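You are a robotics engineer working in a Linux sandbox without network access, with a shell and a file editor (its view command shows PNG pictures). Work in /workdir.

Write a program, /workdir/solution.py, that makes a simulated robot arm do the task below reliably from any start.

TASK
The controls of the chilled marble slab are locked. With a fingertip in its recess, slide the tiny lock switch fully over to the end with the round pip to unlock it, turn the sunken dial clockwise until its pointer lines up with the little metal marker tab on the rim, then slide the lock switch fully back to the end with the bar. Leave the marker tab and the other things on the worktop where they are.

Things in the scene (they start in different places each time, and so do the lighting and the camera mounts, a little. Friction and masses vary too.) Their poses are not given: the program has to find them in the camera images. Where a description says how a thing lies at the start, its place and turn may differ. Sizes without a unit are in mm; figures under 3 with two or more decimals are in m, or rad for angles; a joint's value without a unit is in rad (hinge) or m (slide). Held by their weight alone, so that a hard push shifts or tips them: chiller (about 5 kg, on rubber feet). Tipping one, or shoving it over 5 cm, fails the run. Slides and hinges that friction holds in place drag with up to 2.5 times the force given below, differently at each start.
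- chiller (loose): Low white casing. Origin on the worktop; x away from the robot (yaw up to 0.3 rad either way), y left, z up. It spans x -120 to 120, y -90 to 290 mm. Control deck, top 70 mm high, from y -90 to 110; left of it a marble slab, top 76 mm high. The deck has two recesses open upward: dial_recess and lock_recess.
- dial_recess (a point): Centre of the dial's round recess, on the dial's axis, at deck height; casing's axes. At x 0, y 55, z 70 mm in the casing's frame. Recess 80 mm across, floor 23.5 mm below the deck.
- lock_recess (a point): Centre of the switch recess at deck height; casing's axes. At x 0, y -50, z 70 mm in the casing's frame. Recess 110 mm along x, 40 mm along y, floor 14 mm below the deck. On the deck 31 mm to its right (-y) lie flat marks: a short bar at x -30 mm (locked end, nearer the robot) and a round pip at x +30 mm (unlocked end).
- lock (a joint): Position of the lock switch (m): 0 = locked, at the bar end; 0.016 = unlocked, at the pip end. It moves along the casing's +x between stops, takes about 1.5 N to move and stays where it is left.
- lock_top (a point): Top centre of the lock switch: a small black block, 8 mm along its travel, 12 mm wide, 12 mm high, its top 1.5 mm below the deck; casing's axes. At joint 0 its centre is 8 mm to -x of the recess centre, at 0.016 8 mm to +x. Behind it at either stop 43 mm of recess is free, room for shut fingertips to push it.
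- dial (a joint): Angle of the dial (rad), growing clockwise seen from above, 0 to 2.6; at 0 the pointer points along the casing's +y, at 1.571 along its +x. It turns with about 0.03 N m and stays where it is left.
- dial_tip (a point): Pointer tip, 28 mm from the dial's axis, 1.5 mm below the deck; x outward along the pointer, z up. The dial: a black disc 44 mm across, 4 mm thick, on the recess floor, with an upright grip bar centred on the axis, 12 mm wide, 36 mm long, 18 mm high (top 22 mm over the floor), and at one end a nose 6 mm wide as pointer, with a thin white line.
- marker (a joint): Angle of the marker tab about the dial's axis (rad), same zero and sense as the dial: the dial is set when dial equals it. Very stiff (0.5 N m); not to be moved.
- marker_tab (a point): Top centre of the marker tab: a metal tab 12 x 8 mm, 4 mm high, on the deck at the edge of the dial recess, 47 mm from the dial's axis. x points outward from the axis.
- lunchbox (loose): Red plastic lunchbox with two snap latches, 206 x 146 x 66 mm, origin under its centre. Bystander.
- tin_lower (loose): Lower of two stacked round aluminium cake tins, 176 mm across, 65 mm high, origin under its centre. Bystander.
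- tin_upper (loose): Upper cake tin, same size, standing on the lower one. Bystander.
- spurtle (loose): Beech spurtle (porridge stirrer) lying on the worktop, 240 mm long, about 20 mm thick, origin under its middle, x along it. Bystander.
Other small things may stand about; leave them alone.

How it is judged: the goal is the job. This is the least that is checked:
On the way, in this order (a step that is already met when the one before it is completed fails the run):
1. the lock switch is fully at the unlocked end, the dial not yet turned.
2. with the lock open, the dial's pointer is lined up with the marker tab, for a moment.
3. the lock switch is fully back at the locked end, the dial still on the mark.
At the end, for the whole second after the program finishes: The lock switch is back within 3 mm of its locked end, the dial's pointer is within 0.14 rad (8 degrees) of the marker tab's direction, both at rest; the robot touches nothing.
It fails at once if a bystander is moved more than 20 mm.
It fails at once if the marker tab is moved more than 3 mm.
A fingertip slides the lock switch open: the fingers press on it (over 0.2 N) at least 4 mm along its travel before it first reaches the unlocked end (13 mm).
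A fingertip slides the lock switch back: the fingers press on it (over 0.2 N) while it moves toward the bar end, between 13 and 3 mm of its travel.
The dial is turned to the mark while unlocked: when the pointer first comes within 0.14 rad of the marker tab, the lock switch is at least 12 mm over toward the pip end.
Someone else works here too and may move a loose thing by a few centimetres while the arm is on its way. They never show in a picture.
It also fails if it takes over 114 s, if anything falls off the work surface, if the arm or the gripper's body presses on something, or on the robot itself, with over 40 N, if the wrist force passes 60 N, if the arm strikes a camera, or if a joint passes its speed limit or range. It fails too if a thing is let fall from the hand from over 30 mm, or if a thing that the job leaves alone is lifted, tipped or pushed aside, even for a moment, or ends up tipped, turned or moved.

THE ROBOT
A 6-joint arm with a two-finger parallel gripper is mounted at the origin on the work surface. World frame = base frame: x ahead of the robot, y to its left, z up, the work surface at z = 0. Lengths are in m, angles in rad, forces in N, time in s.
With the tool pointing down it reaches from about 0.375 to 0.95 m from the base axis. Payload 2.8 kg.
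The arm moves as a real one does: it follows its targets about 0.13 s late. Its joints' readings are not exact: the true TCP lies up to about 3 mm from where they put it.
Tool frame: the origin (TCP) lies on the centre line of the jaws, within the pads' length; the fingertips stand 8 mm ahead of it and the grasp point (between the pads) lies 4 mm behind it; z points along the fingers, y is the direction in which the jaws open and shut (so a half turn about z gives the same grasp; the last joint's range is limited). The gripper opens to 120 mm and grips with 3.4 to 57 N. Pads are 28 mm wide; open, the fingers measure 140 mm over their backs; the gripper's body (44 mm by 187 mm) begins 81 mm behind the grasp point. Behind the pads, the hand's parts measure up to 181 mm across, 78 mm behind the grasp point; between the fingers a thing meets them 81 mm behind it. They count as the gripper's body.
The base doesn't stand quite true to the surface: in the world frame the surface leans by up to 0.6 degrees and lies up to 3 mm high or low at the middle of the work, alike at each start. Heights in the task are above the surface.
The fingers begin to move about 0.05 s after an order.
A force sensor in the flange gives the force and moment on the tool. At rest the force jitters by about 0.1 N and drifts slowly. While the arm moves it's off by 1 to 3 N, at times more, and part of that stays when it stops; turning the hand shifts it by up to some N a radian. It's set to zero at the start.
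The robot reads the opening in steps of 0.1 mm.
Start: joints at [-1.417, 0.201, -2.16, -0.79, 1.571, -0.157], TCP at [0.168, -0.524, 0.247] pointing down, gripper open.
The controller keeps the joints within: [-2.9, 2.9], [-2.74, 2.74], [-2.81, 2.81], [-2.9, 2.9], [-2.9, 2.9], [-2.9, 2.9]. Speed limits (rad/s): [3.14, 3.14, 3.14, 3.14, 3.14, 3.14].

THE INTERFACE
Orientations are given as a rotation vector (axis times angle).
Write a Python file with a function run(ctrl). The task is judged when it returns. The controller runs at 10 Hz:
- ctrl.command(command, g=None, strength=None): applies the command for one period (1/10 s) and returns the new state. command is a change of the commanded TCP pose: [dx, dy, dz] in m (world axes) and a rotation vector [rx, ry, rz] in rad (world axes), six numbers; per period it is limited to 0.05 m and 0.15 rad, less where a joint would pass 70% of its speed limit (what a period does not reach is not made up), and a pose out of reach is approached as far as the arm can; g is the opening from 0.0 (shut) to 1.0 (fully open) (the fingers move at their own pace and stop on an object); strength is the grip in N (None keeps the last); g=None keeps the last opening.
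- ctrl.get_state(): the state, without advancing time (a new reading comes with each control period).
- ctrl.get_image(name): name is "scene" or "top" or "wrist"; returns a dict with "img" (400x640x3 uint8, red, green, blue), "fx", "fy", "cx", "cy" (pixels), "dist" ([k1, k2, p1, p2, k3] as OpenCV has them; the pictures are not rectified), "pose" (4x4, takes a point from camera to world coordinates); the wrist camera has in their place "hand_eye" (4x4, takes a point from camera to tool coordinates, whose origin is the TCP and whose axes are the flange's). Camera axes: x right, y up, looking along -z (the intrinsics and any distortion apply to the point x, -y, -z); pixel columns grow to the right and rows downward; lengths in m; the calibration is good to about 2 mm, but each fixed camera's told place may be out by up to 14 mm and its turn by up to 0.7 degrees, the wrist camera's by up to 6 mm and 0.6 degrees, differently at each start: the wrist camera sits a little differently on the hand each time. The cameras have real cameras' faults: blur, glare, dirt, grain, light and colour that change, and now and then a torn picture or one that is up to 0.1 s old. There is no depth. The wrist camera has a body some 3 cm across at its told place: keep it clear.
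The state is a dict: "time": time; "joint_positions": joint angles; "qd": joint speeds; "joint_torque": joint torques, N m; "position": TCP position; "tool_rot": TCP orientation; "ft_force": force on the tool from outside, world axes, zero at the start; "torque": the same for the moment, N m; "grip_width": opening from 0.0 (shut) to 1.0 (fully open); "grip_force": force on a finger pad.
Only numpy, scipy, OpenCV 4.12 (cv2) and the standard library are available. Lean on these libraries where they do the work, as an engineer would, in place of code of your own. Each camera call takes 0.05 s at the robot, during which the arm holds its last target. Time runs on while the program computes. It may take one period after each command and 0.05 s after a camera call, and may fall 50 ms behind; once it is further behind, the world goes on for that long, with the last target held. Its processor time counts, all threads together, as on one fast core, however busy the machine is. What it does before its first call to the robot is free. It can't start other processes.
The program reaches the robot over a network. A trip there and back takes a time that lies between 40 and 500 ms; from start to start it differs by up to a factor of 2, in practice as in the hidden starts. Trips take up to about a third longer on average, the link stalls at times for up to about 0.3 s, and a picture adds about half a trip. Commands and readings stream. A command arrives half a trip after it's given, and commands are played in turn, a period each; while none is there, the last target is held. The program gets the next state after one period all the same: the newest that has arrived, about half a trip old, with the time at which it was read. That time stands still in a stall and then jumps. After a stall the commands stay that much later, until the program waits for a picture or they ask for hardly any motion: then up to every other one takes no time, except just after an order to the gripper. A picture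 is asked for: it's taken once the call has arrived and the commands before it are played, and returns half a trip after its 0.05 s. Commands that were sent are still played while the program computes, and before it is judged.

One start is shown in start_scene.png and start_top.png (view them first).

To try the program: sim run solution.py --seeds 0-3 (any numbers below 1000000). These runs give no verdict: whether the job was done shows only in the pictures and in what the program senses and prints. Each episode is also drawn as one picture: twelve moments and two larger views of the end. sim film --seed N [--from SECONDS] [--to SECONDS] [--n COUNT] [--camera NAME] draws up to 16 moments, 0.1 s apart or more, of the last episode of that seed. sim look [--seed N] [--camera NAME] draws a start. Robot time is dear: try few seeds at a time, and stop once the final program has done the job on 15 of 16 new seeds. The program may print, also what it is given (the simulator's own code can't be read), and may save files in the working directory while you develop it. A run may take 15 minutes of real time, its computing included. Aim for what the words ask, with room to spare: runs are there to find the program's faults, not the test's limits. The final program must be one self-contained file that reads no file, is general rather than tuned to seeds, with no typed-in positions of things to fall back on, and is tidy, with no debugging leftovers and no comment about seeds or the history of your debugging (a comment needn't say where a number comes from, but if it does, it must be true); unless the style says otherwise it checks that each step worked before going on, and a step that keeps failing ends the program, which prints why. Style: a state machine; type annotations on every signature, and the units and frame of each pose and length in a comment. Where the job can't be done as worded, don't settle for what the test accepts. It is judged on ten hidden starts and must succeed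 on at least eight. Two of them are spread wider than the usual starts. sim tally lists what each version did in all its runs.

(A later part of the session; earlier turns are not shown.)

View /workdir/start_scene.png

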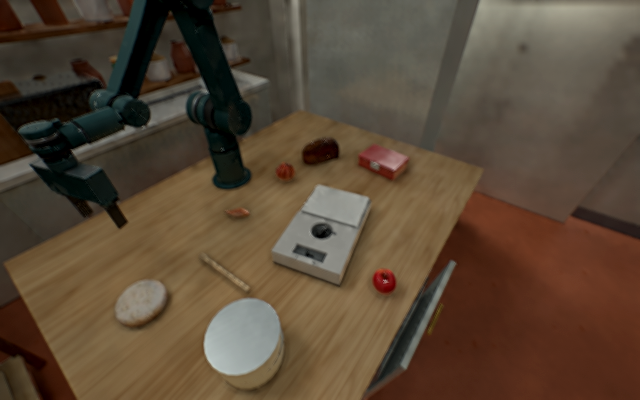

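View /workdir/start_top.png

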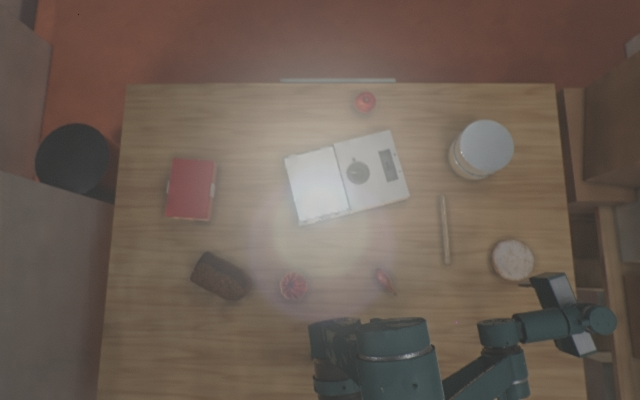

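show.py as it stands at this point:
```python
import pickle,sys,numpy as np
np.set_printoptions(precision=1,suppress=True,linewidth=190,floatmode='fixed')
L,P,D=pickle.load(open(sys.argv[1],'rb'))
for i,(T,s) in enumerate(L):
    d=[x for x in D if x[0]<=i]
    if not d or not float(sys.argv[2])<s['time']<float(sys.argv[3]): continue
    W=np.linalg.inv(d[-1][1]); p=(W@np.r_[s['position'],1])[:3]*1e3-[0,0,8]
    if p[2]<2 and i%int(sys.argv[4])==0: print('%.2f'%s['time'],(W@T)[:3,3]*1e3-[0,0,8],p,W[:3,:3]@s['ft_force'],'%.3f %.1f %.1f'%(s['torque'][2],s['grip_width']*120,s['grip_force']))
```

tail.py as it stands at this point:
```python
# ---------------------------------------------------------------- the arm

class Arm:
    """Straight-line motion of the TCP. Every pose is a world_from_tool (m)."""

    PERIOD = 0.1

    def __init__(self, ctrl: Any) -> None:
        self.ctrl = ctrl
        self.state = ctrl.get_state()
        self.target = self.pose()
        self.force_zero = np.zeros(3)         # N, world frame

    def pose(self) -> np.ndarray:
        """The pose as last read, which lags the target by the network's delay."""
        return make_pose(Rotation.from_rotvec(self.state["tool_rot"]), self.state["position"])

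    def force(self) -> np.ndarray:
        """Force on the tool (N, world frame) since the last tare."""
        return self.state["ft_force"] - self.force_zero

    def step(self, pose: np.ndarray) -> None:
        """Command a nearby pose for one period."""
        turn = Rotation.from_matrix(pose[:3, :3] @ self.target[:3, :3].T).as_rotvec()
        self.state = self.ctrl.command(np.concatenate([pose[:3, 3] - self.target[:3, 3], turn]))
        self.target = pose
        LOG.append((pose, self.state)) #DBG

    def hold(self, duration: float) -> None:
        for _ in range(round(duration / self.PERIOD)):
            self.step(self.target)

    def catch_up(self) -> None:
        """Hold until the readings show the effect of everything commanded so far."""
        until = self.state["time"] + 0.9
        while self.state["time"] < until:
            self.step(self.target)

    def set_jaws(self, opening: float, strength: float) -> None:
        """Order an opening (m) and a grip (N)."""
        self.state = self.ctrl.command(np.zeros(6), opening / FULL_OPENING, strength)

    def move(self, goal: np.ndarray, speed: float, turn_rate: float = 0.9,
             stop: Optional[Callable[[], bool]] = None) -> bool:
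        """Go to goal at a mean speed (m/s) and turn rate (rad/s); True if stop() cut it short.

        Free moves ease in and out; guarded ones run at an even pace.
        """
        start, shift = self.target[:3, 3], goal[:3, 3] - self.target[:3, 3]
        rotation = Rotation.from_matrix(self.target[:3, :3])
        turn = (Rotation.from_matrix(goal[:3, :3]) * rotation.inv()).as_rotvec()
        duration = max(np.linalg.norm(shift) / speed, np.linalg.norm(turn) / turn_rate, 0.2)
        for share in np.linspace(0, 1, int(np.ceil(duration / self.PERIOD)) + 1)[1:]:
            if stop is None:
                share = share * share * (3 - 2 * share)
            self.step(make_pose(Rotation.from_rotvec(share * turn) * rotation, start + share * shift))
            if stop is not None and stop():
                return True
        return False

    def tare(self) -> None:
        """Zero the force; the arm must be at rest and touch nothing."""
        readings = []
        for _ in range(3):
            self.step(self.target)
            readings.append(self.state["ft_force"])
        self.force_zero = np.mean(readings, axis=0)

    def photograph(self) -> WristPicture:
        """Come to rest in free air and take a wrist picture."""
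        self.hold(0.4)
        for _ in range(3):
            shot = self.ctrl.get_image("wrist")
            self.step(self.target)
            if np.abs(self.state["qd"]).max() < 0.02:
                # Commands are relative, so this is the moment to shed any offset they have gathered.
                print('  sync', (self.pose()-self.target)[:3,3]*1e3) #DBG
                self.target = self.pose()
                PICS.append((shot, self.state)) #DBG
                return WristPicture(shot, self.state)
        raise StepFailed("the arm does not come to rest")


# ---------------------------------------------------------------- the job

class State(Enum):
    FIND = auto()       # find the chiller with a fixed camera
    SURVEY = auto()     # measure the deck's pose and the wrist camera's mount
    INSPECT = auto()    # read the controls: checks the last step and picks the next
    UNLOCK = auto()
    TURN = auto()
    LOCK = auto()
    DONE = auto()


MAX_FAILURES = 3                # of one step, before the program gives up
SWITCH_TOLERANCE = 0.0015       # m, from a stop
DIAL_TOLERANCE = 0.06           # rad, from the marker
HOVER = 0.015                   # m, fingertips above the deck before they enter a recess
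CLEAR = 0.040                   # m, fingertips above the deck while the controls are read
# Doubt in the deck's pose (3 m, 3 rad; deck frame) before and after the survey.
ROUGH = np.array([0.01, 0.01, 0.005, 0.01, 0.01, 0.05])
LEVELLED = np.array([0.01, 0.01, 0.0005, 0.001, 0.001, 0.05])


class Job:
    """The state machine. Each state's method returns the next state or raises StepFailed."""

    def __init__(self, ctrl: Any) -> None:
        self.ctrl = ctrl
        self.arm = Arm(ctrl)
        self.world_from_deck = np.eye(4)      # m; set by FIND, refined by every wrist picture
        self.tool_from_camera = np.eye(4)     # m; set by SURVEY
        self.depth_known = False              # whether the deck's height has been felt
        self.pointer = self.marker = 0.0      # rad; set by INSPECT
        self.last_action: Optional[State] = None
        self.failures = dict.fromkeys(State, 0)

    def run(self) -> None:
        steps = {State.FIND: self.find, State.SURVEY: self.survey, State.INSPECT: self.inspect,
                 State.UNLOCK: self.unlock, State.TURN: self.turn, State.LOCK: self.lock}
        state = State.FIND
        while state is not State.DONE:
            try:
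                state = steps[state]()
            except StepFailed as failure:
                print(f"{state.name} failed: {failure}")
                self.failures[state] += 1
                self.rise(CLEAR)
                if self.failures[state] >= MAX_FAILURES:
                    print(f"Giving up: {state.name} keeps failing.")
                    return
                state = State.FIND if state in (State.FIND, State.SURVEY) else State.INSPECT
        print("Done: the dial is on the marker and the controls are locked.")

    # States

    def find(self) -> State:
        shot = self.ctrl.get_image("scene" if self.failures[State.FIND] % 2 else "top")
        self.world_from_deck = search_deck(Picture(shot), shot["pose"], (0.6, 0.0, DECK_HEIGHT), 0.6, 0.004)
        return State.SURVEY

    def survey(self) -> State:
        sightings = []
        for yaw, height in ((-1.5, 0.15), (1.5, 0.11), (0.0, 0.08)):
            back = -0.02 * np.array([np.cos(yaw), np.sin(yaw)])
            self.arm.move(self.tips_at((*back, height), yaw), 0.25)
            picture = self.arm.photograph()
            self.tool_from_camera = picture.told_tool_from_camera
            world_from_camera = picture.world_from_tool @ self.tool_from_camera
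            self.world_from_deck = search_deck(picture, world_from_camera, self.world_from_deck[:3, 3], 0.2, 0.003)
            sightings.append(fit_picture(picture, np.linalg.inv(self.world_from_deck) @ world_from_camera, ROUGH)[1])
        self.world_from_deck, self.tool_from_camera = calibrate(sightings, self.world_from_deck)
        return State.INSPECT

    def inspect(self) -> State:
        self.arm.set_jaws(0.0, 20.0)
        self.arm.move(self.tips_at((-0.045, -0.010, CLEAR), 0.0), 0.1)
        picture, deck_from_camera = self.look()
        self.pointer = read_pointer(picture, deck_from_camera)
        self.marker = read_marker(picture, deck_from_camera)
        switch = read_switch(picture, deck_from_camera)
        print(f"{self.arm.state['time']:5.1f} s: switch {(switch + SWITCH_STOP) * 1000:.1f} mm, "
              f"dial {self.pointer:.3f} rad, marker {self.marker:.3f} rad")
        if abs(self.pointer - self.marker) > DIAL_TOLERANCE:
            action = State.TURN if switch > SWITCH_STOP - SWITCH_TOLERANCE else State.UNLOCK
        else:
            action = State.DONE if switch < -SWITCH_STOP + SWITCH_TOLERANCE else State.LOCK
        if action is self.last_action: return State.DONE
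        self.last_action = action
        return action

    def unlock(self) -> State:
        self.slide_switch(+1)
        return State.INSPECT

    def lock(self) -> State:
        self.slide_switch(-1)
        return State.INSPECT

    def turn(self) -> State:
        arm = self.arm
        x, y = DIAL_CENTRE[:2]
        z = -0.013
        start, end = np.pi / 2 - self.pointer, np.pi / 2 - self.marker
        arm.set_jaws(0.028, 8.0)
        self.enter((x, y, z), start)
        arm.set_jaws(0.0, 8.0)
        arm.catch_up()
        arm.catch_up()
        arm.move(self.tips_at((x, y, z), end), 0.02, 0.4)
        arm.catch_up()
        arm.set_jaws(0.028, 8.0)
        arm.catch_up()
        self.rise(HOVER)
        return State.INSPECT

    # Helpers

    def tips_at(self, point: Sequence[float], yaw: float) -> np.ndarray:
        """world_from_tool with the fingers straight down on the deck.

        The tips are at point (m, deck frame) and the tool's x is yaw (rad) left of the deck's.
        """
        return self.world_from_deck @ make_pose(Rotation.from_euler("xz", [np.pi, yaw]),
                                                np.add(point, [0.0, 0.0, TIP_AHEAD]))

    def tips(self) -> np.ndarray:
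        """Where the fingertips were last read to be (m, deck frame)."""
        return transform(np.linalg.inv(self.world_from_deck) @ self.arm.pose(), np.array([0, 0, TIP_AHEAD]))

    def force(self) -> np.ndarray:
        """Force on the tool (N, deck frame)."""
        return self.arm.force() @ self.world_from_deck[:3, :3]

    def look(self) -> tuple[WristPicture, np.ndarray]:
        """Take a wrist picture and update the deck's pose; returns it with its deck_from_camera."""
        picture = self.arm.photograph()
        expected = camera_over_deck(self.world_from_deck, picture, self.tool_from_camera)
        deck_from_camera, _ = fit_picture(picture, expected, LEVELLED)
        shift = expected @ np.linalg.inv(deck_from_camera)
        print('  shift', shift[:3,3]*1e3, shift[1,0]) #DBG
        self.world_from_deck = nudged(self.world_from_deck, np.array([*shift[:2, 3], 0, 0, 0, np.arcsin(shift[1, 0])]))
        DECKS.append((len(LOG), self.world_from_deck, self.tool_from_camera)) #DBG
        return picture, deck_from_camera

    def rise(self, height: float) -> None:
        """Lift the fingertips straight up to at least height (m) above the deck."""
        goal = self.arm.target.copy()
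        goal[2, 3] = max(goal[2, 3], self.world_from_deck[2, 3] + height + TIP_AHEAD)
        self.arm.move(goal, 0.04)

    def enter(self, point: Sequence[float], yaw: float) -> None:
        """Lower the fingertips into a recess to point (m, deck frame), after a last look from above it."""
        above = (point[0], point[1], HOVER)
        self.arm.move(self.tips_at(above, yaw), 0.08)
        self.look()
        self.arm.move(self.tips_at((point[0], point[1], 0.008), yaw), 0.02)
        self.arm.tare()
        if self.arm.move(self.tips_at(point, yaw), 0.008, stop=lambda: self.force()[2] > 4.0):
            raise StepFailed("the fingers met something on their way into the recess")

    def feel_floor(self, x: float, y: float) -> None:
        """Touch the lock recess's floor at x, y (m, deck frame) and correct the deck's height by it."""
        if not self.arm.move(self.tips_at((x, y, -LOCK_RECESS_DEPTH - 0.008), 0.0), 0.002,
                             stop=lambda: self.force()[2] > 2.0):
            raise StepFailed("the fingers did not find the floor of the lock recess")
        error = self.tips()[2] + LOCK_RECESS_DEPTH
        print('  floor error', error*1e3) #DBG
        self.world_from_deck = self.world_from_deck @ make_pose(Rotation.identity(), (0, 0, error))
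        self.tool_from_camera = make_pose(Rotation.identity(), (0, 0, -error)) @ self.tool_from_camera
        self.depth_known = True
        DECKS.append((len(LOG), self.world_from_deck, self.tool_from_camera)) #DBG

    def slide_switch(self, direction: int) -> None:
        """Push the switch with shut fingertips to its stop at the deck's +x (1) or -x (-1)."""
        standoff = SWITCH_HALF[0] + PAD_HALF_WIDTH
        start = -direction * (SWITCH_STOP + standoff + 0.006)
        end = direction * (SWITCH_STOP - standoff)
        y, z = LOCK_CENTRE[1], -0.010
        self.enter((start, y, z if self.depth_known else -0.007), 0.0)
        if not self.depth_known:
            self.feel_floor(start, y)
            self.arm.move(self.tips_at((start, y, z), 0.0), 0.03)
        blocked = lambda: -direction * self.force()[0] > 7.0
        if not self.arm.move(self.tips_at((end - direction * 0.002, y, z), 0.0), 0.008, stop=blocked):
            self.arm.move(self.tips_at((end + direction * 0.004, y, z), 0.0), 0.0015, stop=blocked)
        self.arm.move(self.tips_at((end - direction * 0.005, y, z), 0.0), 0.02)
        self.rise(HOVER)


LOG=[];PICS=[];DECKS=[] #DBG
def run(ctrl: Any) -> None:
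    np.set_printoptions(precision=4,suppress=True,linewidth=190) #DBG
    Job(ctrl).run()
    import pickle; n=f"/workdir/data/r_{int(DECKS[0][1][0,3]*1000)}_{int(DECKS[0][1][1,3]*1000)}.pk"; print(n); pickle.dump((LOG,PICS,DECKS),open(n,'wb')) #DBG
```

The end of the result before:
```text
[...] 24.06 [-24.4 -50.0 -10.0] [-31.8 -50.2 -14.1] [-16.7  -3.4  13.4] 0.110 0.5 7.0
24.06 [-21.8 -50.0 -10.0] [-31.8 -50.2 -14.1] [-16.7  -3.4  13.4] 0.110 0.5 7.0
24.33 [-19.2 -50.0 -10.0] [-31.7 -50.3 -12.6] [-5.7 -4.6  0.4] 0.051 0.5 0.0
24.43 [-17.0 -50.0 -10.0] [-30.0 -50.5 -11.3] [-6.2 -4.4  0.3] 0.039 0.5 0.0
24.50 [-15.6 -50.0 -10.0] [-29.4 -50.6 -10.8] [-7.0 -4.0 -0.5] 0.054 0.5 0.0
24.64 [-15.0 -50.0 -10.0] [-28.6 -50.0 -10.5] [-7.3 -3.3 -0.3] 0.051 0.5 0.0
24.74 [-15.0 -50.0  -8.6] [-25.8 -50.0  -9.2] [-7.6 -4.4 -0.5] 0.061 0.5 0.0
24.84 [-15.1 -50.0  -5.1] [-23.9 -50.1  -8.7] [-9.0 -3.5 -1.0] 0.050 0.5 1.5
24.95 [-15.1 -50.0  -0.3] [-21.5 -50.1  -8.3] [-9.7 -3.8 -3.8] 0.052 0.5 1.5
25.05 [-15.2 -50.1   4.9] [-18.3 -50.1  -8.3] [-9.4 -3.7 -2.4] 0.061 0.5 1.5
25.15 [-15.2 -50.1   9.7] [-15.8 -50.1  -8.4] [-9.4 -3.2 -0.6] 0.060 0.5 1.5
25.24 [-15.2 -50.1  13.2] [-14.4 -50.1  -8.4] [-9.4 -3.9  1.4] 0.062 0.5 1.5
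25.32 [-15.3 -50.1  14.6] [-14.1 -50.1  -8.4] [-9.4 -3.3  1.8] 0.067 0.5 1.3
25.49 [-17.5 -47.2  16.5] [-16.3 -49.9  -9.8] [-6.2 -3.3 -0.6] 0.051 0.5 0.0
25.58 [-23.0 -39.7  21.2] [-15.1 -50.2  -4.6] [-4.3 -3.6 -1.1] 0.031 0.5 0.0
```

```bash
cd /workdir; python3 - <<'E'
s=open('tail.py').read()
a=s.index('    def move('); b=s.index('    def tare')
s=s[:a]+'''    def move(self, goal: np.ndarray, speed: float, turn_rate: float = 0.9,
             stop: Callable[[], bool] = lambda: False) -> bool:
        """Ease to goal at a mean speed (m/s) and turn rate (rad/s); True if stop() cut it short."""
        start, shift = self.target[:3, 3], goal[:3, 3] - self.target[:3, 3]
        rotation = Rotation.from_matrix(self.target[:3, :3])
        turn = (Rotation.from_matrix(goal[:3, :3]) * rotation.inv()).as_rotvec()
        duration = max(np.linalg.norm(shift) / speed, np.linalg.norm(turn) / turn_rate, self.PERIOD)
        for share in np.linspace(0, 1, int(np.ceil(duration / self.PERIOD)) + 1)[1:]:
            eased = share * share * (3 - 2 * share)
            self.step(make_pose(Rotation.from_rotvec(eased * turn) * rotation, start + eased * shift))
            if stop():
                return True
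        return False

    def feel(self, goal: np.ndarray, lead: float, force: float) -> bool:
        """Creep to goal's position; True if something resists with force (N) first.

        The force is reported too late to stop on, so the target all but halts when it is
        lead (m) ahead of the last reading. That bounds how hard the stiff arm can press.
        """
        fastest, slowest = 0.008 * self.PERIOD, 0.0004 * self.PERIOD      # m a period
        remaining = np.linalg.norm(goal[:3, 3] - self.target[:3, 3])
        direction = (goal[:3, 3] - self.target[:3, 3]) / remaining
        while remaining > 0:
            ahead = (self.target[:3, 3] - self.state["position"]) @ direction
            advance = min(np.clip((lead - ahead) / 3, slowest, fastest), remaining)
            self.step(make_pose(Rotation.identity(), advance * direction) @ self.target)
            remaining -= advance
            if -self.force() @ direction > force:
                return True
        self.catch_up()
        return bool(-self.force() @ direction > force)

'''+s[b:]
s=s.replace('''(point[0], point[1], 0.008), yaw), 0.02)
        self.arm.tare()
        if self.arm.move(self.tips_at(point, yaw), 0.008, stop=lambda: self.force()[2] > 4.0):''','''(point[0], point[1], 0.003 if self.depth_known else 0.007), yaw), 0.02)
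        if self.arm.feel(self.tips_at(point, yaw), 0.0035, 5.0):''')
s=s.replace('''        self.look()
        self.arm.move''','''        self.look()
        self.arm.tare()
        self.arm.move''')
s=s.replace('''self.arm.move(self.tips_at((x, y, -LOCK_RECESS_DEPTH - 0.008), 0.0), 0.002,
                             stop=lambda: self.force()[2] > 2.0):''','''self.arm.feel(self.tips_at((x, y, -LOCK_RECESS_DEPTH - 0.008), 0.0), 0.0013, 2.5):''')
s=s.replace('''by it."""
''','''by it."""
        self.arm.tare()
''')
a=s.index('            self.arm.move(self.tips_at((start, y, z)'); b=s.index('        self.arm.move(self.tips_at((end - direction * 0.005')
s=s[:a]+'''            self.arm.move(self.tips_at((start, y, z), 0.0), 0.015)
            self.arm.catch_up()
        if not self.arm.feel(self.tips_at((end - direction * 0.003, y, z), 0.0), 0.005, 7.0):
            self.arm.feel(self.tips_at((end + direction * 0.006, y, z), 0.0), 0.002, 7.0)
'''+s[b:]
open('tail.py','w').write(s)
E
cat head.py tail.py > dev.py; sim run dev.py --seeds 0 | grep -v -e match -e edges -e sync;  python3 show.py data/r_610_-125.pk 22 100 2
```

```text
seed 0: ran (46.25 s)
  peaks (forces smoothed over 0.04 s; joint_speed as a share of its limit): {'wrist_N': 16.93, 'joint_speed': 0.43}
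  printed:
      calib [-1.   2.6  0.8  2.5 -3.1 -1.3  0.1  0.1 -0.  -0.1  0.1 -0.1 -0.  -0.2  0.1] 1.0 [ 0.0115  0.0018  0.9999  0.6104 -0.1252  0.0687]
      shift [-0.1554 -0.6007 -0.5552] -0.000499344048711881
      pointer 0.645 1.38 0.03
      marker 1.545 7.41 0.29
      switch -0.0069 0.36 -0.01
     13.6 s: switch 1.1 mm, dial 0.645 rad, marker 1.545 rad
      shift [ 0.8999 -0.1106  0.2254] -0.0006930067595275982
      floor error -2.3955461348290403
      shift [-0.1561  0.2566 -0.1375] 0.0006233306550516303
      pointer 0.645 1.37 0.03
      marker 1.54 7.42 0.27
      switch 0.0081 0.33 -0.01
     39.0 s: switch 16.1 mm, dial 0.645 rad, marker 1.540 rad
    TURN failed: too little of the deck is in view
      shift [-0.4017 -0.7541 -0.363 ] -0.0016230686461031114
      pointer 0.645 1.39 0.03
      marker 1.545 7.56 0.33
      switch 0.008 0.3 -0.01
     44.5 s: switch 16.0 mm, dial 0.645 rad, marker 1.545 rad
    Done: the dial is on the marker and the controls are locked.
    /workdir/data/r_610_-125.pk
seed 0 drawn, picture: /workdir/pics/film_21_0.png
1 run
22.15 [-32.0 -50.0  -8.6] [-31.7 -50.3  -7.8] [-6.3 -3.4 -0.3] 0.048 0.5 0.0
22.44 [-32.0 -50.0  -9.0] [-31.8 -50.3  -8.2] [-6.2 -3.2 -0.2] 0.036 0.5 0.0
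22.61 [-32.0 -50.0  -9.3] [-31.8 -50.3  -8.3] [-6.5 -3.4 -0.2] 0.044 0.5 0.0
22.82 [-32.0 -50.0  -9.5] [-31.8 -50.3  -8.6] [-5.9 -2.8 -0.5] 0.050 0.5 0.0
23.05 [-32.0 -50.0  -9.8] [-31.8 -50.3  -9.1] [-6.2 -3.9  0.3] 0.041 0.5 0.0
23.23 [-32.0 -50.0 -10.2] [-31.8 -50.3  -9.4] [-6.2 -3.7  0.2] 0.052 0.5 0.0
23.41 [-32.0 -50.0 -10.5] [-31.9 -49.8  -9.5] [-6.2 -3.7 -0.1] 0.052 0.5 0.0
23.65 [-32.0 -50.0 -10.7] [-31.9 -49.8  -9.9] [-6.1 -4.4 -0.1] 0.044 0.5 0.0
23.81 [-32.0 -50.0 -11.0] [-31.9 -49.8 -10.2] [-6.1 -4.1 -0.0] 0.055 0.5 0.0
23.99 [-32.0 -50.0 -11.4] [-32.0 -49.8 -10.6] [-6.2 -4.0 -0.5] 0.046 0.5 0.0
24.06 [-32.0 -50.0 -11.7] [-32.0 -49.8 -10.6] [-6.0 -4.0 -0.9] 0.058 0.5 0.0
24.43 [-32.0 -50.0 -12.0] [-32.0 -49.8 -11.2] [-5.4 -4.4 -0.0] 0.033 0.5 0.0
24.64 [-32.0 -50.0 -12.3] [-32.0 -49.8 -11.5] [-6.3 -3.9  0.0] 0.041 0.5 0.0
24.84 [-32.0 -50.0 -12.6] [-32.1 -49.8 -11.8] [-6.4 -3.7  0.2] 0.050 0.5 0.0
25.05 [-32.0 -50.0 -12.9] [-32.1 -49.8 -12.1] [-6.3 -4.1 -0.1] 0.053 0.5 0.0
25.24 [-32.0 -50.0 -13.3] [-32.1 -49.8 -12.5] [-6.4 -4.1 -0.1] 0.049 0.5 0.0
25.45 [-32.0 -50.0 -13.6] [-32.2 -49.7 -12.8] [-6.2 -3.7 -0.2] 0.048 0.5 0.0
25.58 [-32.0 -50.0 -13.9] [-32.2 -49.7 -13.1] [-5.9 -3.8 -0.2] 0.036 0.5 0.0
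25.78 [-32.0 -50.0 -14.2] [-32.2 -49.7 -13.4] [-6.2 -3.6  0.7] 0.048 0.5 0.0
26.04 [-32.0 -50.0 -14.5] [-32.3 -49.7 -13.8] [-6.2 -3.9  1.2] 0.048 0.5 0.0
26.21 [-32.0 -50.0 -14.9] [-32.3 -49.7 -14.1] [-6.1 -4.2  0.5] 0.047 0.5 0.0
26.44 [-32.0 -50.0 -15.3] [-32.4 -49.7 -14.6] [-6.3 -4.4  0.4] 0.049 0.5 0.0
26.63 [-32.0 -50.0 -15.7] [-32.4 -49.7 -14.9] [-6.5 -4.4 -0.1] 0.049 0.5 0.0
26.85 [-32.0 -50.0 -16.0] [-31.8 -49.8 -14.9] [-6.6 -4.8  0.1] 0.051 0.5 0.0
26.92 [-32.0 -50.0 -16.2] [-31.8 -49.8 -15.1] [-6.3 -4.5 -0.3] 0.054 0.5 0.0
27.21 [-32.0 -50.0 -16.4] [-31.9 -50.2 -15.7] [-6.5 -3.9 -0.3] 0.055 0.5 0.0
27.43 [-32.0 -50.0 -16.8] [-31.9 -50.3 -15.9] [-5.6 -3.3 -0.1] 0.047 0.5 0.0
27.65 [-32.0 -50.0 -17.1] [-32.0 -50.3 -16.2] [-6.2 -3.4 -0.3] 0.052 0.5 0.0
27.84 [-32.0 -50.0 -17.4] [-31.9 -50.3 -16.4] [-7.6 -3.5  1.5] 0.069 0.5 0.9
28.03 [-32.0 -50.0 -14.3] [-31.9 -50.3 -14.0] [-11.1  -3.3   6.7] 0.073 0.5 3.2
28.24 [-32.0 -50.0 -10.8] [-31.9 -50.3 -14.1] [-14.6  -3.2  10.8] 0.097 0.5 5.5
28.40 [-32.0 -50.0 -10.0] [-31.9 -50.3 -14.1] [-16.1  -3.0  13.0] 0.106 0.5 6.6
28.42 [-32.0 -50.0 -10.0] [-31.9 -50.3 -14.1] [-16.4  -2.9  13.3] 0.100 0.5 6.6
28.84 [-32.0 -50.0 -10.0] [-31.4 -50.3 -13.9] [-6.4 -3.2 -0.4] 0.057 0.5 0.0
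29.01 [-32.0 -50.0 -10.0] [-32.1 -50.3 -12.8] [-6.0 -3.8  0.2] 0.046 0.5 0.0
29.24 [-32.0 -50.0 -10.0] [-31.5 -50.3 -10.2] [-6.1 -4.3 -0.7] 0.053 0.5 0.0
29.45 [-30.4 -50.0 -10.0] [-31.5 -50.4  -9.9] [-6.2 -4.0 -0.8] 0.046 0.5 0.0
29.63 [-28.8 -50.0 -10.0] [-31.5 -50.4  -9.8] [-6.2 -4.1 -1.0] 0.049 0.5 0.0
29.84 [-27.5 -50.0 -10.0] [-31.7 -50.3 -10.0] [-6.0 -3.9 -0.7] 0.050 0.5 0.0
30.04 [-27.2 -50.0 -10.0] [-31.3 -50.4 -10.1] [-6.0 -4.3 -0.5] 0.048 0.5 0.0
30.15 [-26.1 -50.0 -10.0] [-29.2 -50.7  -9.0] [-6.4 -3.5  0.2] 0.038 0.5 0.0
30.45 [-24.7 -50.0 -10.0] [-26.5 -51.1  -7.7] [-5.8 -3.5 -0.6] 0.049 0.5 0.0
30.65 [-23.2 -50.0 -10.0] [-27.1 -51.0  -9.4] [-6.1 -3.6 -0.2] 0.045 0.5 0.0
30.77 [-22.5 -50.0 -10.0] [-26.6 -51.1  -9.8] [-6.4 -3.3  0.3] 0.049 0.5 0.0
31.01 [-21.6 -50.0 -10.0] [-25.0 -50.4 -10.0] [-6.1 -3.9 -0.0] 0.044 0.5 0.0
31.23 [-20.6 -50.0 -10.0] [-23.6 -50.3 -10.1] [-8.6 -3.8  2.1] 0.035 0.5 1.5
31.43 [-19.3 -50.0 -10.0] [-22.8 -50.3 -10.1] [-8.8 -4.3  2.1] 0.030 0.5 1.5
31.61 [-18.4 -50.0 -10.0] [-22.0 -50.3 -10.1] [-9.4 -4.1  2.6] 0.034 0.5 1.5
31.82 [-17.3 -50.0 -10.0] [-20.8 -50.3 -10.1] [-9.2 -4.0  2.9] 0.048 0.5 1.5
32.01 [-16.5 -50.0 -10.0] [-19.6 -50.3 -10.1] [-9.4 -3.7  2.8] 0.055 0.5 1.5
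32.22 [-15.3 -50.0 -10.0] [-18.6 -50.3 -10.1] [-9.3 -4.1  2.5] 0.038 0.5 1.5
32.45 [-14.3 -50.0 -10.0] [-17.8 -50.3 -10.1] [-9.5 -3.9  2.1] 0.048 0.5 1.5
32.64 [-13.3 -50.0 -10.0] [-16.8 -50.3 -10.1] [-9.3 -5.3  2.9] 0.048 0.5 1.5
32.84 [-13.0 -50.0 -10.0] [-15.8 -50.3 -10.1] [-10.1  -4.9   3.0] 0.056 0.5 1.5
32.99 [-13.0 -50.0 -10.0] [-14.9 -50.3 -10.1] [-10.1  -5.2   3.2] 0.049 0.5 1.5
33.20 [-13.0 -50.0 -10.0] [-13.9 -50.3 -10.1] [-9.6 -4.9  3.3] 0.046 0.5 1.5
33.43 [-13.0 -50.0 -10.0] [-13.1 -50.3 -10.1] [-9.0 -4.9  3.3] 0.042 0.5 1.5
33.63 [-13.0 -50.0 -10.0] [-13.0 -50.3 -10.1] [-9.4 -4.8  2.9] 0.042 0.5 1.5
33.85 [-12.4 -50.0 -10.0] [-13.1 -49.5 -10.3] [-7.3 -4.1 -0.1] 0.046 0.5 0.4
33.95 [-11.6 -50.0 -10.0] [-13.1 -49.5 -10.3] [-7.4 -4.1  0.0] 0.035 0.5 0.4
34.24 [-11.3 -50.0 -10.0] [-13.1 -49.5 -10.3] [-7.2 -4.1  0.1] 0.042 0.5 0.4
34.39 [-11.2 -50.0 -10.0] [-13.0 -49.5 -10.3] [-9.5 -4.2  1.5] 0.038 0.5 1.5
34.62 [-11.1 -50.0 -10.0] [-11.9 -49.5 -10.3] [-9.5 -3.6  2.4] 0.041 0.5 1.5
34.83 [-10.3 -50.0 -10.0] [-11.5 -49.5 -10.3] [-9.5 -3.5  2.2] 0.055 0.5 1.5
35.05 [ -9.9 -50.0 -10.0] [-11.3 -49.5 -10.3] [-9.3 -2.7  1.3] 0.063 0.5 1.5
35.24 [ -9.6 -50.0 -10.0] [-11.0 -49.5 -10.3] [-9.3 -2.3  1.1] 0.061 0.5 1.5
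35.44 [ -9.1 -50.0 -10.0] [-10.4 -49.6 -10.3] [-9.5 -2.0  0.2] 0.073 0.5 1.5
35.62 [ -8.7 -50.0 -10.0] [-10.0 -49.6 -10.3] [-9.5 -1.5  0.0] 0.078 0.5 1.5
35.85 [ -8.3 -50.0 -10.0] [ -9.9 -49.6 -10.3] [-11.9  -1.0   1.9] 0.098 0.5 2.6
35.98 [ -8.1 -50.0 -10.0] [ -9.8 -49.6 -10.4] [-13.6  -0.7   4.0] 0.097 0.5 3.5
36.24 [-11.5 -50.0 -10.0] [ -9.7 -49.6 -10.4] [-17.1  -0.3   7.7] 0.098 0.5 5.5
36.45 [-15.0 -50.0 -10.0] [ -9.7 -49.6 -10.5] [-19.4  -0.1   9.3] 0.108 0.5 6.5
36.62 [-15.1 -50.0  -5.1] [ -9.7 -49.6 -10.5] [-20.0   0.0   9.6] 0.103 0.5 6.7
36.85 [-15.2 -50.1   4.9] [-10.3 -51.1 -10.9] [-5.7 -3.6  0.4] 0.060 0.5 0.0
37.00 [-15.2 -50.1  13.2] [-14.4 -50.7 -12.6] [-5.7 -3.9 -1.0] 0.045 0.5 0.0
```

```bash
cd /workdir; python3 - <<'E'
s=open('tail.py').read()
s=s.replace("self.tips_at(above, yaw), 0.08","self.tips_at(above, 0.0), 0.08")
s=s.replace("LOCK_CENTRE[1], -0.010","LOCK_CENTRE[1], -0.009").replace("0.002, 7.0","0.0017, 6.0").replace("direction * 0.006, y, z","direction * 0.004, y, z")
open('tail.py','w').write(s)
E
cat head.py tail.py > dev.py; sim run dev.py --seeds 1-2 | grep -v -e match -e sync; python3 show.py data/r_49*.pk 38 60 1
```

```text
seed 1: ran (84.45 s)
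  peaks (forces smoothed over 0.04 s; joint_speed as a share of its limit): {'wrist_N': 20.63, 'joint_speed': 0.43}
  printed:
      edges 131 1.0
      edges 93 1.0
      edges 86 1.0
      calib [ 4.7  2.   0.7  2.3 -1.5 -0.1  0.1  0.2  0.1 -0.2  0.1 -0.3  0.1 -0.4  0.2] 1.0 [ 0.0008  0.0007  1.      0.4969 -0.0712  0.0684]
      edges 71 1.0
      shift [ 0.1597  0.1974 -0.264 ] 0.0006025734409840628
      pointer 0.41 6.81 0.08
      marker 1.64 9.39 0.15
      switch -0.0073 0.81 0.07
     14.3 s: switch 0.7 mm, dial 0.410 rad, marker 1.640 rad
      edges 49 0.97
      shift [ 0.5493 -0.6657  0.0388] -0.002421721557124307
      floor error -1.1155859696681623
      edges 71 1.0
      shift [-0.2338  0.4685 -0.156 ] 0.0016900347291418083
      pointer 0.41 6.61 0.04
      marker 1.635 9.86 0.2
      switch 0.008 0.53 0.02
     42.0 s: switch 16.0 mm, dial 0.410 rad, marker 1.635 rad
      edges 54 0.93
      shift [ 0.6502 -0.6079 -0.7618] 0.004606707956889252
      edges 72 0.95
      shift [-0.6055  0.4795 -0.109 ] -0.004385262342773924
      pointer 1.62 5.07 0.25
      marker 1.635 9.77 0.21
      switch 0.0082 0.79 -0.03
     62.8 s: switch 16.2 mm, dial 1.620 rad, marker 1.635 rad
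      edges 61 1.0
      shift [ 0.4264 -0.6147  0.3079] 0.0020035775534433236
      edges 71 0.95
      shift [-0.5688  0.6342 -0.0744] -0.0020288312875183677
      pointer 1.62 5.2 0.24
      marker 1.635 9.56 0.34
      switch -0.0076 0.93 0.05
     82.4 s: switch 0.4 mm, dial 1.620 rad, marker 1.635 rad
    Done: the dial is on the marker and the controls are locked.
    /workdir/data/r_497_-70.pk
seed 2: ran (80.08 s)
  peaks (forces smoothed over 0.04 s; joint_speed as a share of its limit): {'wrist_N': 18.22, 'joint_speed': 0.43}
  printed:
      edges 106 1.0
      edges 92 1.0
      edges 82 1.0
      calib [ 0.5  3.1  1.1  3.5  5.1  1.6  0.3  0.1  0.  -0.1  0.3 -0.1 -0.2 -0.4  0. ] 1.0 [ 0.0098  0.0035  0.9999  0.5664 -0.1877  0.0657]
      edges 71 1.0
      shift [ 0.2652 -0.8509  0.0982] -0.0015558779100231705
      pointer 0.555 1.52 0.03
      marker 1.385 5.84 0.23
      switch -0.0071 0.27 -0.03
     14.2 s: switch 0.9 mm, dial 0.555 rad, marker 1.385 rad
      edges 61 1.0
      shift [0.5719 0.1957 0.2357] 0.0011609434839946885
      floor error 0.3306914291316687
      edges 71 1.0
      shift [-0.3484  0.4226  0.0396] -0.000775429871407328
      pointer 0.55 1.57 0.03
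      marker 1.38 5.47 0.16
      switch 0.008 0.29 -0.0
     40.6 s: switch 16.0 mm, dial 0.550 rad, marker 1.380 rad
      edges 43 1.0
      shift [-0.3852 -0.3183 -0.6024] 0.003220918479489212
      edges 71 1.0
      shift [0.3118 0.1744 0.1854] -0.0032338787170495247
      pointer 1.375 1.44 0.02
      marker 1.38 5.78 0.21
      switch 0.0081 0.28 -0.0
     59.4 s: switch 16.1 mm, dial 1.375 rad, marker 1.380 rad
      edges 63 1.0
      shift [0.5033 0.0233 0.4216] 0.0010473922403077386
      edges 71 1.0
      shift [-0.6082  0.0603  0.2076] -0.001060286547687629
      pointer 1.375 1.47 0.01
      marker 1.385 5.75 0.18
      switch -0.0079 0.25 -0.02
     78.0 s: switch 0.1 mm, dial 1.375 rad, marker 1.385 rad
    Done: the dial is on the marker and the controls are locked.
    /workdir/data/r_566_-188.pk
seed 1 drawn, picture: /workdir/pics/film_23_1.png
seed 2 drawn, picture: /workdir/pics/film_23_2.png
2 run
38.08 [ -9.4 -50.0  -9.0] [-10.6 -49.8  -9.1] [-0.2  4.0 -0.2] 0.091 0.5 1.6
38.17 [ -9.3 -50.0  -9.0] [-10.4 -49.8  -9.1] [ 0.2  3.9 -0.5] 0.089 0.5 1.6
38.24 [ -9.1 -50.0  -9.0] [-10.3 -49.8  -9.1] [ 0.2  3.7 -1.0] 0.081 0.5 1.6
38.33 [ -8.9 -50.0  -9.0] [-10.1 -49.8  -9.0] [ 0.2  3.4 -1.1] 0.077 0.5 1.6
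38.47 [ -8.7 -50.0  -9.0] [-10.0 -49.8  -9.1] [-0.9  3.4 -0.6] 0.079 0.5 2.1
38.57 [ -8.6 -50.0  -9.0] [-10.0 -49.8  -9.1] [-1.3  3.4  0.0] 0.078 0.5 2.4
38.69 [ -8.5 -50.0  -9.0] [-10.0 -49.8  -9.1] [-1.7  3.8  0.4] 0.090 0.5 2.7
38.78 [ -8.4 -50.0  -9.0] [-10.0 -49.9  -9.1] [-2.3  4.0  1.0] 0.094 0.5 2.9
38.88 [ -8.4 -50.0  -9.0] [-10.0 -49.9  -9.1] [-3.0  4.2  1.8] 0.101 0.5 3.3
38.98 [ -9.4 -50.0  -9.0] [ -9.9 -49.9  -9.1] [-3.8  4.4  2.3] 0.087 0.5 3.7
39.08 [-11.7 -50.0  -9.0] [ -9.9 -49.9  -9.2] [-5.3  5.1  5.3] 0.109 0.5 4.4
39.19 [-14.0 -50.0  -9.0] [ -9.9 -49.9  -9.2] [-6.5  5.9  7.1] 0.118 0.5 5.0
39.30 [-15.0 -50.0  -9.0] [ -9.9 -49.9  -9.2] [-7.3  6.1  7.6] 0.131 0.5 5.4
39.40 [-15.0 -50.0  -7.2] [ -9.8 -49.9  -9.3] [-7.7  6.3  7.8] 0.116 0.5 5.6
39.43 [-15.0 -50.0  -2.8] [ -9.8 -49.9  -9.3] [-7.6  6.3  7.9] 0.114 0.5 5.6
39.53 [-15.0 -50.0   3.0] [ -9.8 -49.9  -9.3] [-8.0  6.2  8.3] 0.123 0.5 5.7
39.67 [-15.0 -50.0   8.8] [ -9.8 -49.9  -9.3] [-7.9  6.6  8.7] 0.133 0.5 5.7
39.77 [-15.0 -50.0  13.2] [ -9.8 -49.9  -9.3] [-8.0  6.6  8.6] 0.127 0.5 5.7
39.85 [-15.0 -50.0  15.0] [ -9.9 -49.9  -9.3] [-6.6  5.3  7.6] 0.108 0.5 4.9
40.08 [-17.2 -47.0  16.8] [-11.1 -46.4 -10.4] [2.6 5.3 0.1] 0.111 0.5 0.0
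40.17 [-22.8 -39.6  21.5] [-12.4 -46.8  -8.5] [ 2.4  7.2 -0.5] 0.108 0.5 0.0
40.27 [-30.0 -30.0  27.5] [-12.4 -48.8  -1.9] [ 3.5  6.6 -1.1] 0.113 0.5 0.0
40.28 [-37.2 -20.4  33.5] [-12.6 -48.9  -0.9] [ 3.4  7.3 -0.8] 0.129 0.5 0.0
47.58 [ 0.0 55.0 -0.7] [ 0.4 55.7  1.8] [-1.5  9.0  0.5] 0.108 28.0 0.0
47.70 [ 0.0 55.0 -1.0] [ 0.3 55.7  1.1] [-0.9  9.5  0.6] 0.103 28.0 0.0
47.82 [ 0.0 55.0 -1.5] [ 0.2 55.7  0.5] [-0.5  9.4  1.0] 0.110 28.0 0.0
47.92 [ 0.0 55.0 -2.0] [ 0.2 55.7  0.1] [-0.7  9.9  0.9] 0.109 28.0 0.0
47.93 [ 0.0 55.0 -2.5] [ 0.2 55.8 -0.0] [-0.4  9.7  0.9] 0.119 28.0 0.0
48.02 [ 0.0 55.0 -2.8] [ 0.2 55.8 -0.2] [-0.3 10.1  1.1] 0.114 28.0 0.0
48.22 [ 0.0 55.0 -3.1] [ 0.2 55.8 -0.4] [-0.0  9.7  1.2] 0.105 28.0 0.0
48.27 [ 0.0 55.0 -3.4] [ 0.2 55.8 -0.5] [-0.4  9.7  1.3] 0.100 28.0 0.0
48.34 [ 0.0 55.0 -3.6] [ 0.2 55.8 -0.6] [-0.3  9.7  1.5] 0.104 28.0 0.0
48.44 [ 0.0 55.0 -3.8] [ 0.1 55.8 -1.0] [-0.4  9.9  1.3] 0.109 28.0 0.0
48.62 [ 0.0 55.0 -4.0] [ 0.0 55.8 -1.8] [-1.1  9.8  0.5] 0.124 28.0 0.0
48.67 [ 0.0 55.0 -4.4] [ 0.0 55.9 -2.1] [-1.1  9.9  0.5] 0.127 28.0 0.0
48.77 [ 0.0 55.0 -4.8] [-0.1 55.8 -2.6] [-0.7 10.2  0.5] 0.122 28.0 0.0
48.90 [ 0.0 55.0 -5.3] [ 0.2 55.2 -2.9] [-0.7  9.5  1.1] 0.124 28.0 0.0
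49.02 [ 0.0 55.0 -5.6] [ 0.2 55.1 -3.2] [-1.0  9.1  0.9] 0.111 28.0 0.0
49.12 [ 0.0 55.0 -6.0] [ 0.2 55.1 -3.4] [-0.8  9.3  0.9] 0.118 28.0 0.0
49.17 [ 0.0 55.0 -6.3] [ 0.2 55.1 -3.6] [-0.9  9.4  1.1] 0.109 28.0 0.0
49.27 [ 0.0 55.0 -6.6] [ 0.2 55.1 -3.8] [-1.0  9.7  1.1] 0.124 28.0 0.0
49.32 [ 0.0 55.0 -6.8] [ 0.2 55.1 -3.9] [-0.8  9.4  0.7] 0.112 28.0 0.0
49.42 [ 0.0 55.0 -7.0] [ 0.2 55.2 -4.2] [-1.0  9.0  0.3] 0.112 28.0 0.0
49.58 [ 0.0 55.0 -7.2] [ 0.1 55.2 -4.9] [-0.8  9.5  0.6] 0.103 28.0 0.0
49.67 [ 0.0 55.0 -7.6] [ 0.0 55.2 -5.3] [-1.2  9.4  0.5] 0.112 28.0 0.0
49.77 [ 0.0 55.0 -8.0] [-0.0 55.3 -5.7] [-1.2  8.9  1.1] 0.106 28.0 0.0
49.91 [ 0.0 55.0 -8.4] [-0.1 55.3 -6.2] [-1.2  8.9  1.4] 0.107 28.0 0.0
49.98 [ 0.0 55.0 -8.8] [-0.1 55.3 -6.4] [-1.5  9.3  1.1] 0.114 28.0 0.0
50.08 [ 0.0 55.0 -9.2] [-0.2 55.3 -6.7] [-1.5  9.3  1.1] 0.115 28.0 0.0
50.18 [ 0.0 55.0 -9.5] [ 0.4 55.0 -6.7] [-1.4  9.7  1.2] 0.124 28.0 0.0
50.28 [ 0.0 55.0 -9.7] [ 0.3 55.1 -6.9] [-1.2  9.9  1.3] 0.132 28.0 0.0
50.41 [  0.0  55.0 -10.0] [ 0.3 55.1 -7.3] [-1.3  9.7  1.7] 0.120 28.0 0.0
50.52 [  0.0  55.0 -10.2] [ 0.2 55.1 -7.7] [-1.5  9.6  1.9] 0.118 28.0 0.0
50.62 [  0.0  55.0 -10.6] [ 0.2 55.2 -8.2] [-1.2  9.0  1.9] 0.109 28.0 0.0
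50.66 [  0.0  55.0 -10.9] [ 0.1 55.2 -8.3] [-1.3  9.3  1.8] 0.122 28.0 0.0
50.74 [  0.0  55.0 -11.2] [ 0.1 55.2 -8.7] [-1.3  8.9  1.7] 0.117 28.0 0.0
50.91 [  0.0  55.0 -11.6] [-0.0 55.3 -9.4] [-0.5  9.7  1.3] 0.116 28.0 0.0
51.02 [  0.0  55.0 -12.0] [-0.1 55.3 -9.7] [-0.6  9.8  1.5] 0.108 28.0 0.0
51.12 [  0.0  55.0 -12.4] [-0.1 55.3 -9.9] [-0.7 10.1  0.8] 0.116 28.0 0.0
51.19 [  0.0  55.0 -12.8] [ -0.1  55.3 -10.1] [-0.5  9.9  0.8] 0.133 28.0 0.0
51.29 [  0.0  55.0 -13.0] [ -0.1  55.3 -10.4] [-0.8 10.3  0.5] 0.118 28.0 0.0
51.42 [  0.0  55.0 -13.0] [  0.3  54.9 -10.6] [-0.9 10.4  0.6] 0.127 28.0 0.0
51.51 [  0.0  55.0 -13.0] [  0.2  55.0 -11.0] [-1.3  9.7  0.2] 0.123 28.0 0.0
51.61 [  0.0  55.0 -13.0] [  0.2  55.0 -11.3] [-1.2 10.1  0.0] 0.125 28.0 0.0
51.71 [  0.0  55.0 -13.0] [  0.1  55.0 -11.7] [-1.0 10.2  0.3] 0.123 28.0 0.0
51.81 [  0.0  55.0 -13.0] [  0.1  55.1 -12.1] [-0.9 10.3  0.3] 0.126 28.0 0.0
51.84 [  0.0  55.0 -13.0] [  0.0  55.1 -12.3] [-1.0  9.7  1.0] 0.128 28.0 0.0
51.94 [  0.0  55.0 -13.0] [ -0.0  55.1 -12.7] [-1.0 10.2  0.2] 0.126 28.0 0.0
52.12 [  0.0  55.0 -13.0] [ -0.1  55.2 -13.1] [-1.2  9.7  0.4] 0.114 28.0 0.0
52.19 [  0.0  55.0 -13.0] [ -0.1  55.2 -13.1] [-1.2  9.8  0.6] 0.121 28.0 0.0
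52.41 [  0.0  55.0 -13.0] [ -0.1  55.2 -13.1] [-1.2  9.8  0.3] 0.124 28.0 0.0
52.51 [  0.0  55.0 -13.0] [ -0.1  55.2 -13.1] [-1.4  9.8  0.4] 0.113 28.0 0.0
52.59 [  0.0  55.0 -13.0] [ -0.1  55.2 -13.1] [-1.1  9.7  0.5] 0.112 28.0 0.0
52.69 [  0.0  55.0 -13.0] [ -0.1  55.2 -13.1] [-1.1  9.9  0.6] 0.117 28.0 0.0
52.74 [  0.0  55.0 -13.0] [ -0.1  55.1 -13.1] [-1.5 10.0  0.3] 0.115 28.0 0.0
52.84 [  0.0  55.0 -13.0] [  0.5  54.9 -12.8] [-1.2  9.6  0.3] 0.130 26.0 0.0
52.90 [  0.0  55.0 -13.0] [  0.4  54.9 -12.9] [-1.4 10.1  0.2] 0.118 14.5 0.0
53.00 [  0.0  55.0 -13.0] [ -0.1  55.0 -13.1] [-6.7 12.6  6.2] 0.073 12.0 8.0
53.08 [  0.0  55.0 -13.0] [ -0.1  55.0 -13.0] [-5.3 11.8  4.8] 0.070 12.0 8.0
53.18 [  0.0  55.0 -13.0] [ -0.1  55.0 -13.0] [-5.5 12.0  5.2] 0.074 12.0 8.0
53.39 [  0.0  55.0 -13.0] [ -0.1  55.0 -13.0] [-5.4 11.7  5.0] 0.070 12.0 8.0
53.49 [  0.0  55.0 -13.0] [ -0.1  55.0 -13.0] [-5.5 11.8  5.4] 0.057 12.0 8.0
53.58 [  0.0  55.0 -13.0] [ -0.1  55.0 -13.0] [-5.5 11.9  5.2] 0.067 12.0 8.0
53.68 [  0.0  55.0 -13.0] [ -0.1  55.0 -13.0] [-5.6 11.8  5.1] 0.069 12.0 8.0
53.78 [  0.0  55.0 -13.0] [ -0.1  55.0 -13.0] [-5.4 12.0  5.1] 0.065 12.0 8.0
53.91 [  0.0  55.0 -13.0] [ -0.1  55.0 -13.0] [-5.7 12.0  5.4] 0.052 12.0 8.0
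54.01 [  0.0  55.0 -13.0] [ -0.1  55.0 -13.0] [-5.6 12.0  5.4] 0.067 12.0 8.0
54.09 [  0.0  55.0 -13.0] [ -0.1  55.0 -13.0] [-5.5 11.7  5.0] 0.068 12.0 8.0
54.19 [  0.0  55.0 -13.0] [ -0.1  55.0 -13.0] [-5.4 11.8  5.0] 0.065 12.0 8.0
54.28 [  0.0  55.0 -13.0] [ -0.1  55.0 -13.0] [-5.5 12.0  5.1] 0.056 12.0 8.0
54.38 [  0.0  55.0 -13.0] [ -0.1  55.0 -13.0] [-5.5 12.1  5.2] 0.063 12.0 8.0
54.51 [  0.0  55.0 -13.0] [ -0.1  55.0 -13.0] [-5.7 12.0  5.2] 0.067 12.0 8.0
54.57 [  0.0  55.0 -13.0] [ -0.1  55.0 -13.0] [-5.8 12.0  5.0] 0.074 12.0 8.0
54.65 [  0.0  55.0 -13.0] [ -0.1  55.0 -13.0] [-5.7 11.8  5.2] 0.066 12.0 8.0
54.81 [  0.0  55.0 -13.0] [ -0.1  55.0 -13.0] [-5.7 11.9  5.0] 0.074 12.0 8.0
54.91 [  0.0  55.0 -13.0] [ -0.1  55.0 -13.0] [-5.5 11.9  5.1] 0.068 12.0 8.0
54.91 [  0.0  55.0 -13.0] [ -0.1  55.0 -13.0] [-5.5 11.9  5.1] 0.068 12.0 8.0
55.01 [  0.0  55.0 -13.0] [ -0.1  55.0 -13.0] [-5.5 11.9  4.9] 0.059 12.0 8.0
55.22 [  0.0  55.0 -13.0] [ -0.1  55.0 -13.0] [-5.8 12.0  5.1] 0.194 12.0 8.0
55.27 [  0.0  55.0 -13.0] [ -0.1  55.0 -13.0] [-5.4 11.9  5.1] 0.185 12.0 8.0
55.37 [  0.0  55.0 -13.0] [ -0.1  55.0 -13.0] [-5.6 11.9  4.7] 0.188 12.0 8.0
55.44 [  0.0  55.0 -13.0] [ -0.1  55.0 -13.0] [-6.0 11.5  5.7] 0.184 12.0 8.0
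55.54 [  0.0  55.0 -13.0] [ -0.1  55.0 -13.0] [-5.7 11.3  5.4] 0.185 12.0 8.0
55.66 [  0.0  55.0 -13.0] [ -0.1  55.1 -13.0] [-5.6 11.9  5.5] 0.197 12.0 8.0
55.81 [  0.0  55.0 -13.0] [ -0.1  55.1 -13.0] [-5.6 11.4  5.7] 0.194 12.0 8.0
55.91 [  0.0  55.0 -13.0] [ -0.1  55.1 -13.1] [-5.6 12.4  5.3] 0.200 12.0 8.0
55.98 [  0.0  55.0 -13.0] [ -0.2  55.1 -13.1] [-5.0 11.4  5.8] 0.192 12.0 8.0
56.08 [  0.0  55.0 -13.0] [ -0.2  55.1 -13.1] [-5.5 12.2  6.6] 0.220 12.0 8.0
56.17 [  0.0  55.0 -13.0] [ -0.2  55.1 -13.1] [-6.3 11.9  6.8] 0.209 12.0 8.0
56.32 [  0.0  55.0 -13.0] [ -0.2  55.1 -13.1] [-5.2 12.1  6.8] 0.196 12.0 8.0
56.42 [  0.0  55.0 -13.0] [ -0.2  55.1 -13.1] [-5.0 10.7  7.2] 0.184 12.0 8.0
56.47 [  0.0  55.0 -13.0] [ -0.2  55.1 -13.1] [-5.7 10.7  7.5] 0.195 12.0 8.0
56.57 [  0.0  55.0 -13.0] [ -0.3  55.2 -13.1] [-5.3 10.6  7.0] 0.184 12.0 8.0
56.67 [  0.0  55.0 -13.0] [ -0.3  55.2 -13.1] [-5.4 12.2  7.2] 0.212 12.0 8.0
56.77 [  0.0  55.0 -13.0] [ -0.3  55.2 -13.1] [-4.5 11.1  7.9] 0.192 12.0 8.0
56.83 [  0.0  55.0 -13.0] [ -0.3  55.2 -13.1] [-5.5 11.7  9.0] 0.205 12.0 8.0
56.93 [  0.0  55.0 -13.0] [ -0.3  55.3 -13.1] [-5.0 11.4  8.9] 0.201 12.0 8.0
57.10 [  0.0  55.0 -13.0] [ -0.3  55.3 -13.1] [-4.6 11.6  8.5] 0.208 12.0 8.0
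57.20 [  0.0  55.0 -13.0] [ -0.3  55.3 -13.1] [-4.5 11.7  8.1] 0.187 12.0 8.0
57.31 [  0.0  55.0 -13.0] [ -0.3  55.3 -13.1] [-3.7 10.9  8.1] 0.202 12.0 8.0
57.41 [  0.0  55.0 -13.0] [ -0.3  55.4 -13.1] [-5.0 10.3  9.0] 0.197 12.0 8.0
57.51 [  0.0  55.0 -13.0] [ -0.3  55.4 -13.1] [-4.5 11.1  8.5] 0.215 12.0 8.0
57.61 [  0.0  55.0 -13.0] [ -0.3  55.4 -13.1] [-4.3 10.4  8.7] 0.192 12.0 8.0
57.64 [  0.0  55.0 -13.0] [ -0.3  55.4 -13.1] [-4.0  9.8  8.7] 0.184 12.0 8.0
57.74 [  0.0  55.0 -13.0] [ -0.3  55.4 -13.1] [-3.3 10.7  8.3] 0.205 12.0 8.0
57.89 [  0.0  55.0 -13.0] [ -0.3  55.4 -13.1] [-3.9 10.7  8.7] 0.201 12.0 8.0
58.02 [  0.0  55.0 -13.0] [ -0.3  55.4 -13.1] [-4.7 10.2  8.3] 0.193 12.0 8.0
58.12 [  0.0  55.0 -13.0] [ -0.3  55.4 -13.1] [-4.6  9.5  8.9] 0.180 12.0 8.0
58.16 [  0.0  55.0 -13.0] [ -0.3  55.4 -13.1] [-4.4  9.2  8.4] 0.178 12.0 8.0
58.26 [  0.0  55.0 -13.0] [ -0.3  55.4 -13.1] [-4.4 10.1  8.3] 0.183 12.0 8.0
58.39 [  0.0  55.0 -13.0] [ -0.3  55.4 -13.1] [-4.1 10.2  8.2] 0.186 12.0 8.0
58.51 [  0.0  55.0 -13.0] [ -0.3  55.4 -13.1] [-4.5 10.1  8.3] 0.193 12.0 8.0
58.65 [  0.0  55.0 -13.0] [ -0.2  55.4 -13.1] [-4.4  9.9  8.2] 0.195 12.0 8.0
58.75 [  0.0  55.0 -13.0] [ -0.2  55.4 -13.1] [-4.1 10.3  8.2] 0.173 12.0 8.0
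58.91 [  0.0  55.0 -13.0] [ -0.2  55.4 -13.1] [-4.1 10.1  8.2] 0.197 12.0 8.0
59.00 [  0.0  55.0 -13.0] [ -0.3  55.4 -13.1] [-4.2 10.2  8.0] 0.189 12.0 8.0
59.10 [  0.0  55.0 -13.0] [ -0.3  55.4 -13.1] [-4.2 10.0  8.1] 0.193 12.0 8.0
59.15 [  0.0  55.0 -13.0] [ -0.3  55.4 -13.1] [-4.1 10.2  8.2] 0.185 12.0 8.0
59.29 [  0.0  55.0 -13.0] [  0.8  55.3 -12.8] [ 3.1  7.0 -0.3] 0.124 26.0 0.0
59.40 [  0.0  55.0 -13.0] [  1.2  55.1 -12.5] [4.3 6.9 0.6] 0.127 27.8 0.0
59.49 [  0.0  55.0 -13.0] [  1.1  55.0 -12.5] [4.1 5.9 0.5] 0.116 27.9 0.0
59.58 [  0.0  55.0 -13.0] [  0.8  55.1 -12.7] [ 4.0  6.2 -0.2] 0.124 28.0 0.0
59.69 [ -0.0  55.0 -11.8] [  0.9  55.0 -12.6] [3.8 6.4 0.2] 0.111 28.0 0.0
59.79 [-0.0 55.0 -8.6] [  1.0  55.0 -12.5] [3.5 6.3 0.2] 0.121 28.0 0.0
59.91 [-0.0 55.0 -4.1] [  1.0  55.0 -12.6] [ 3.9  5.8 -0.2] 0.116 28.0 0.0
```

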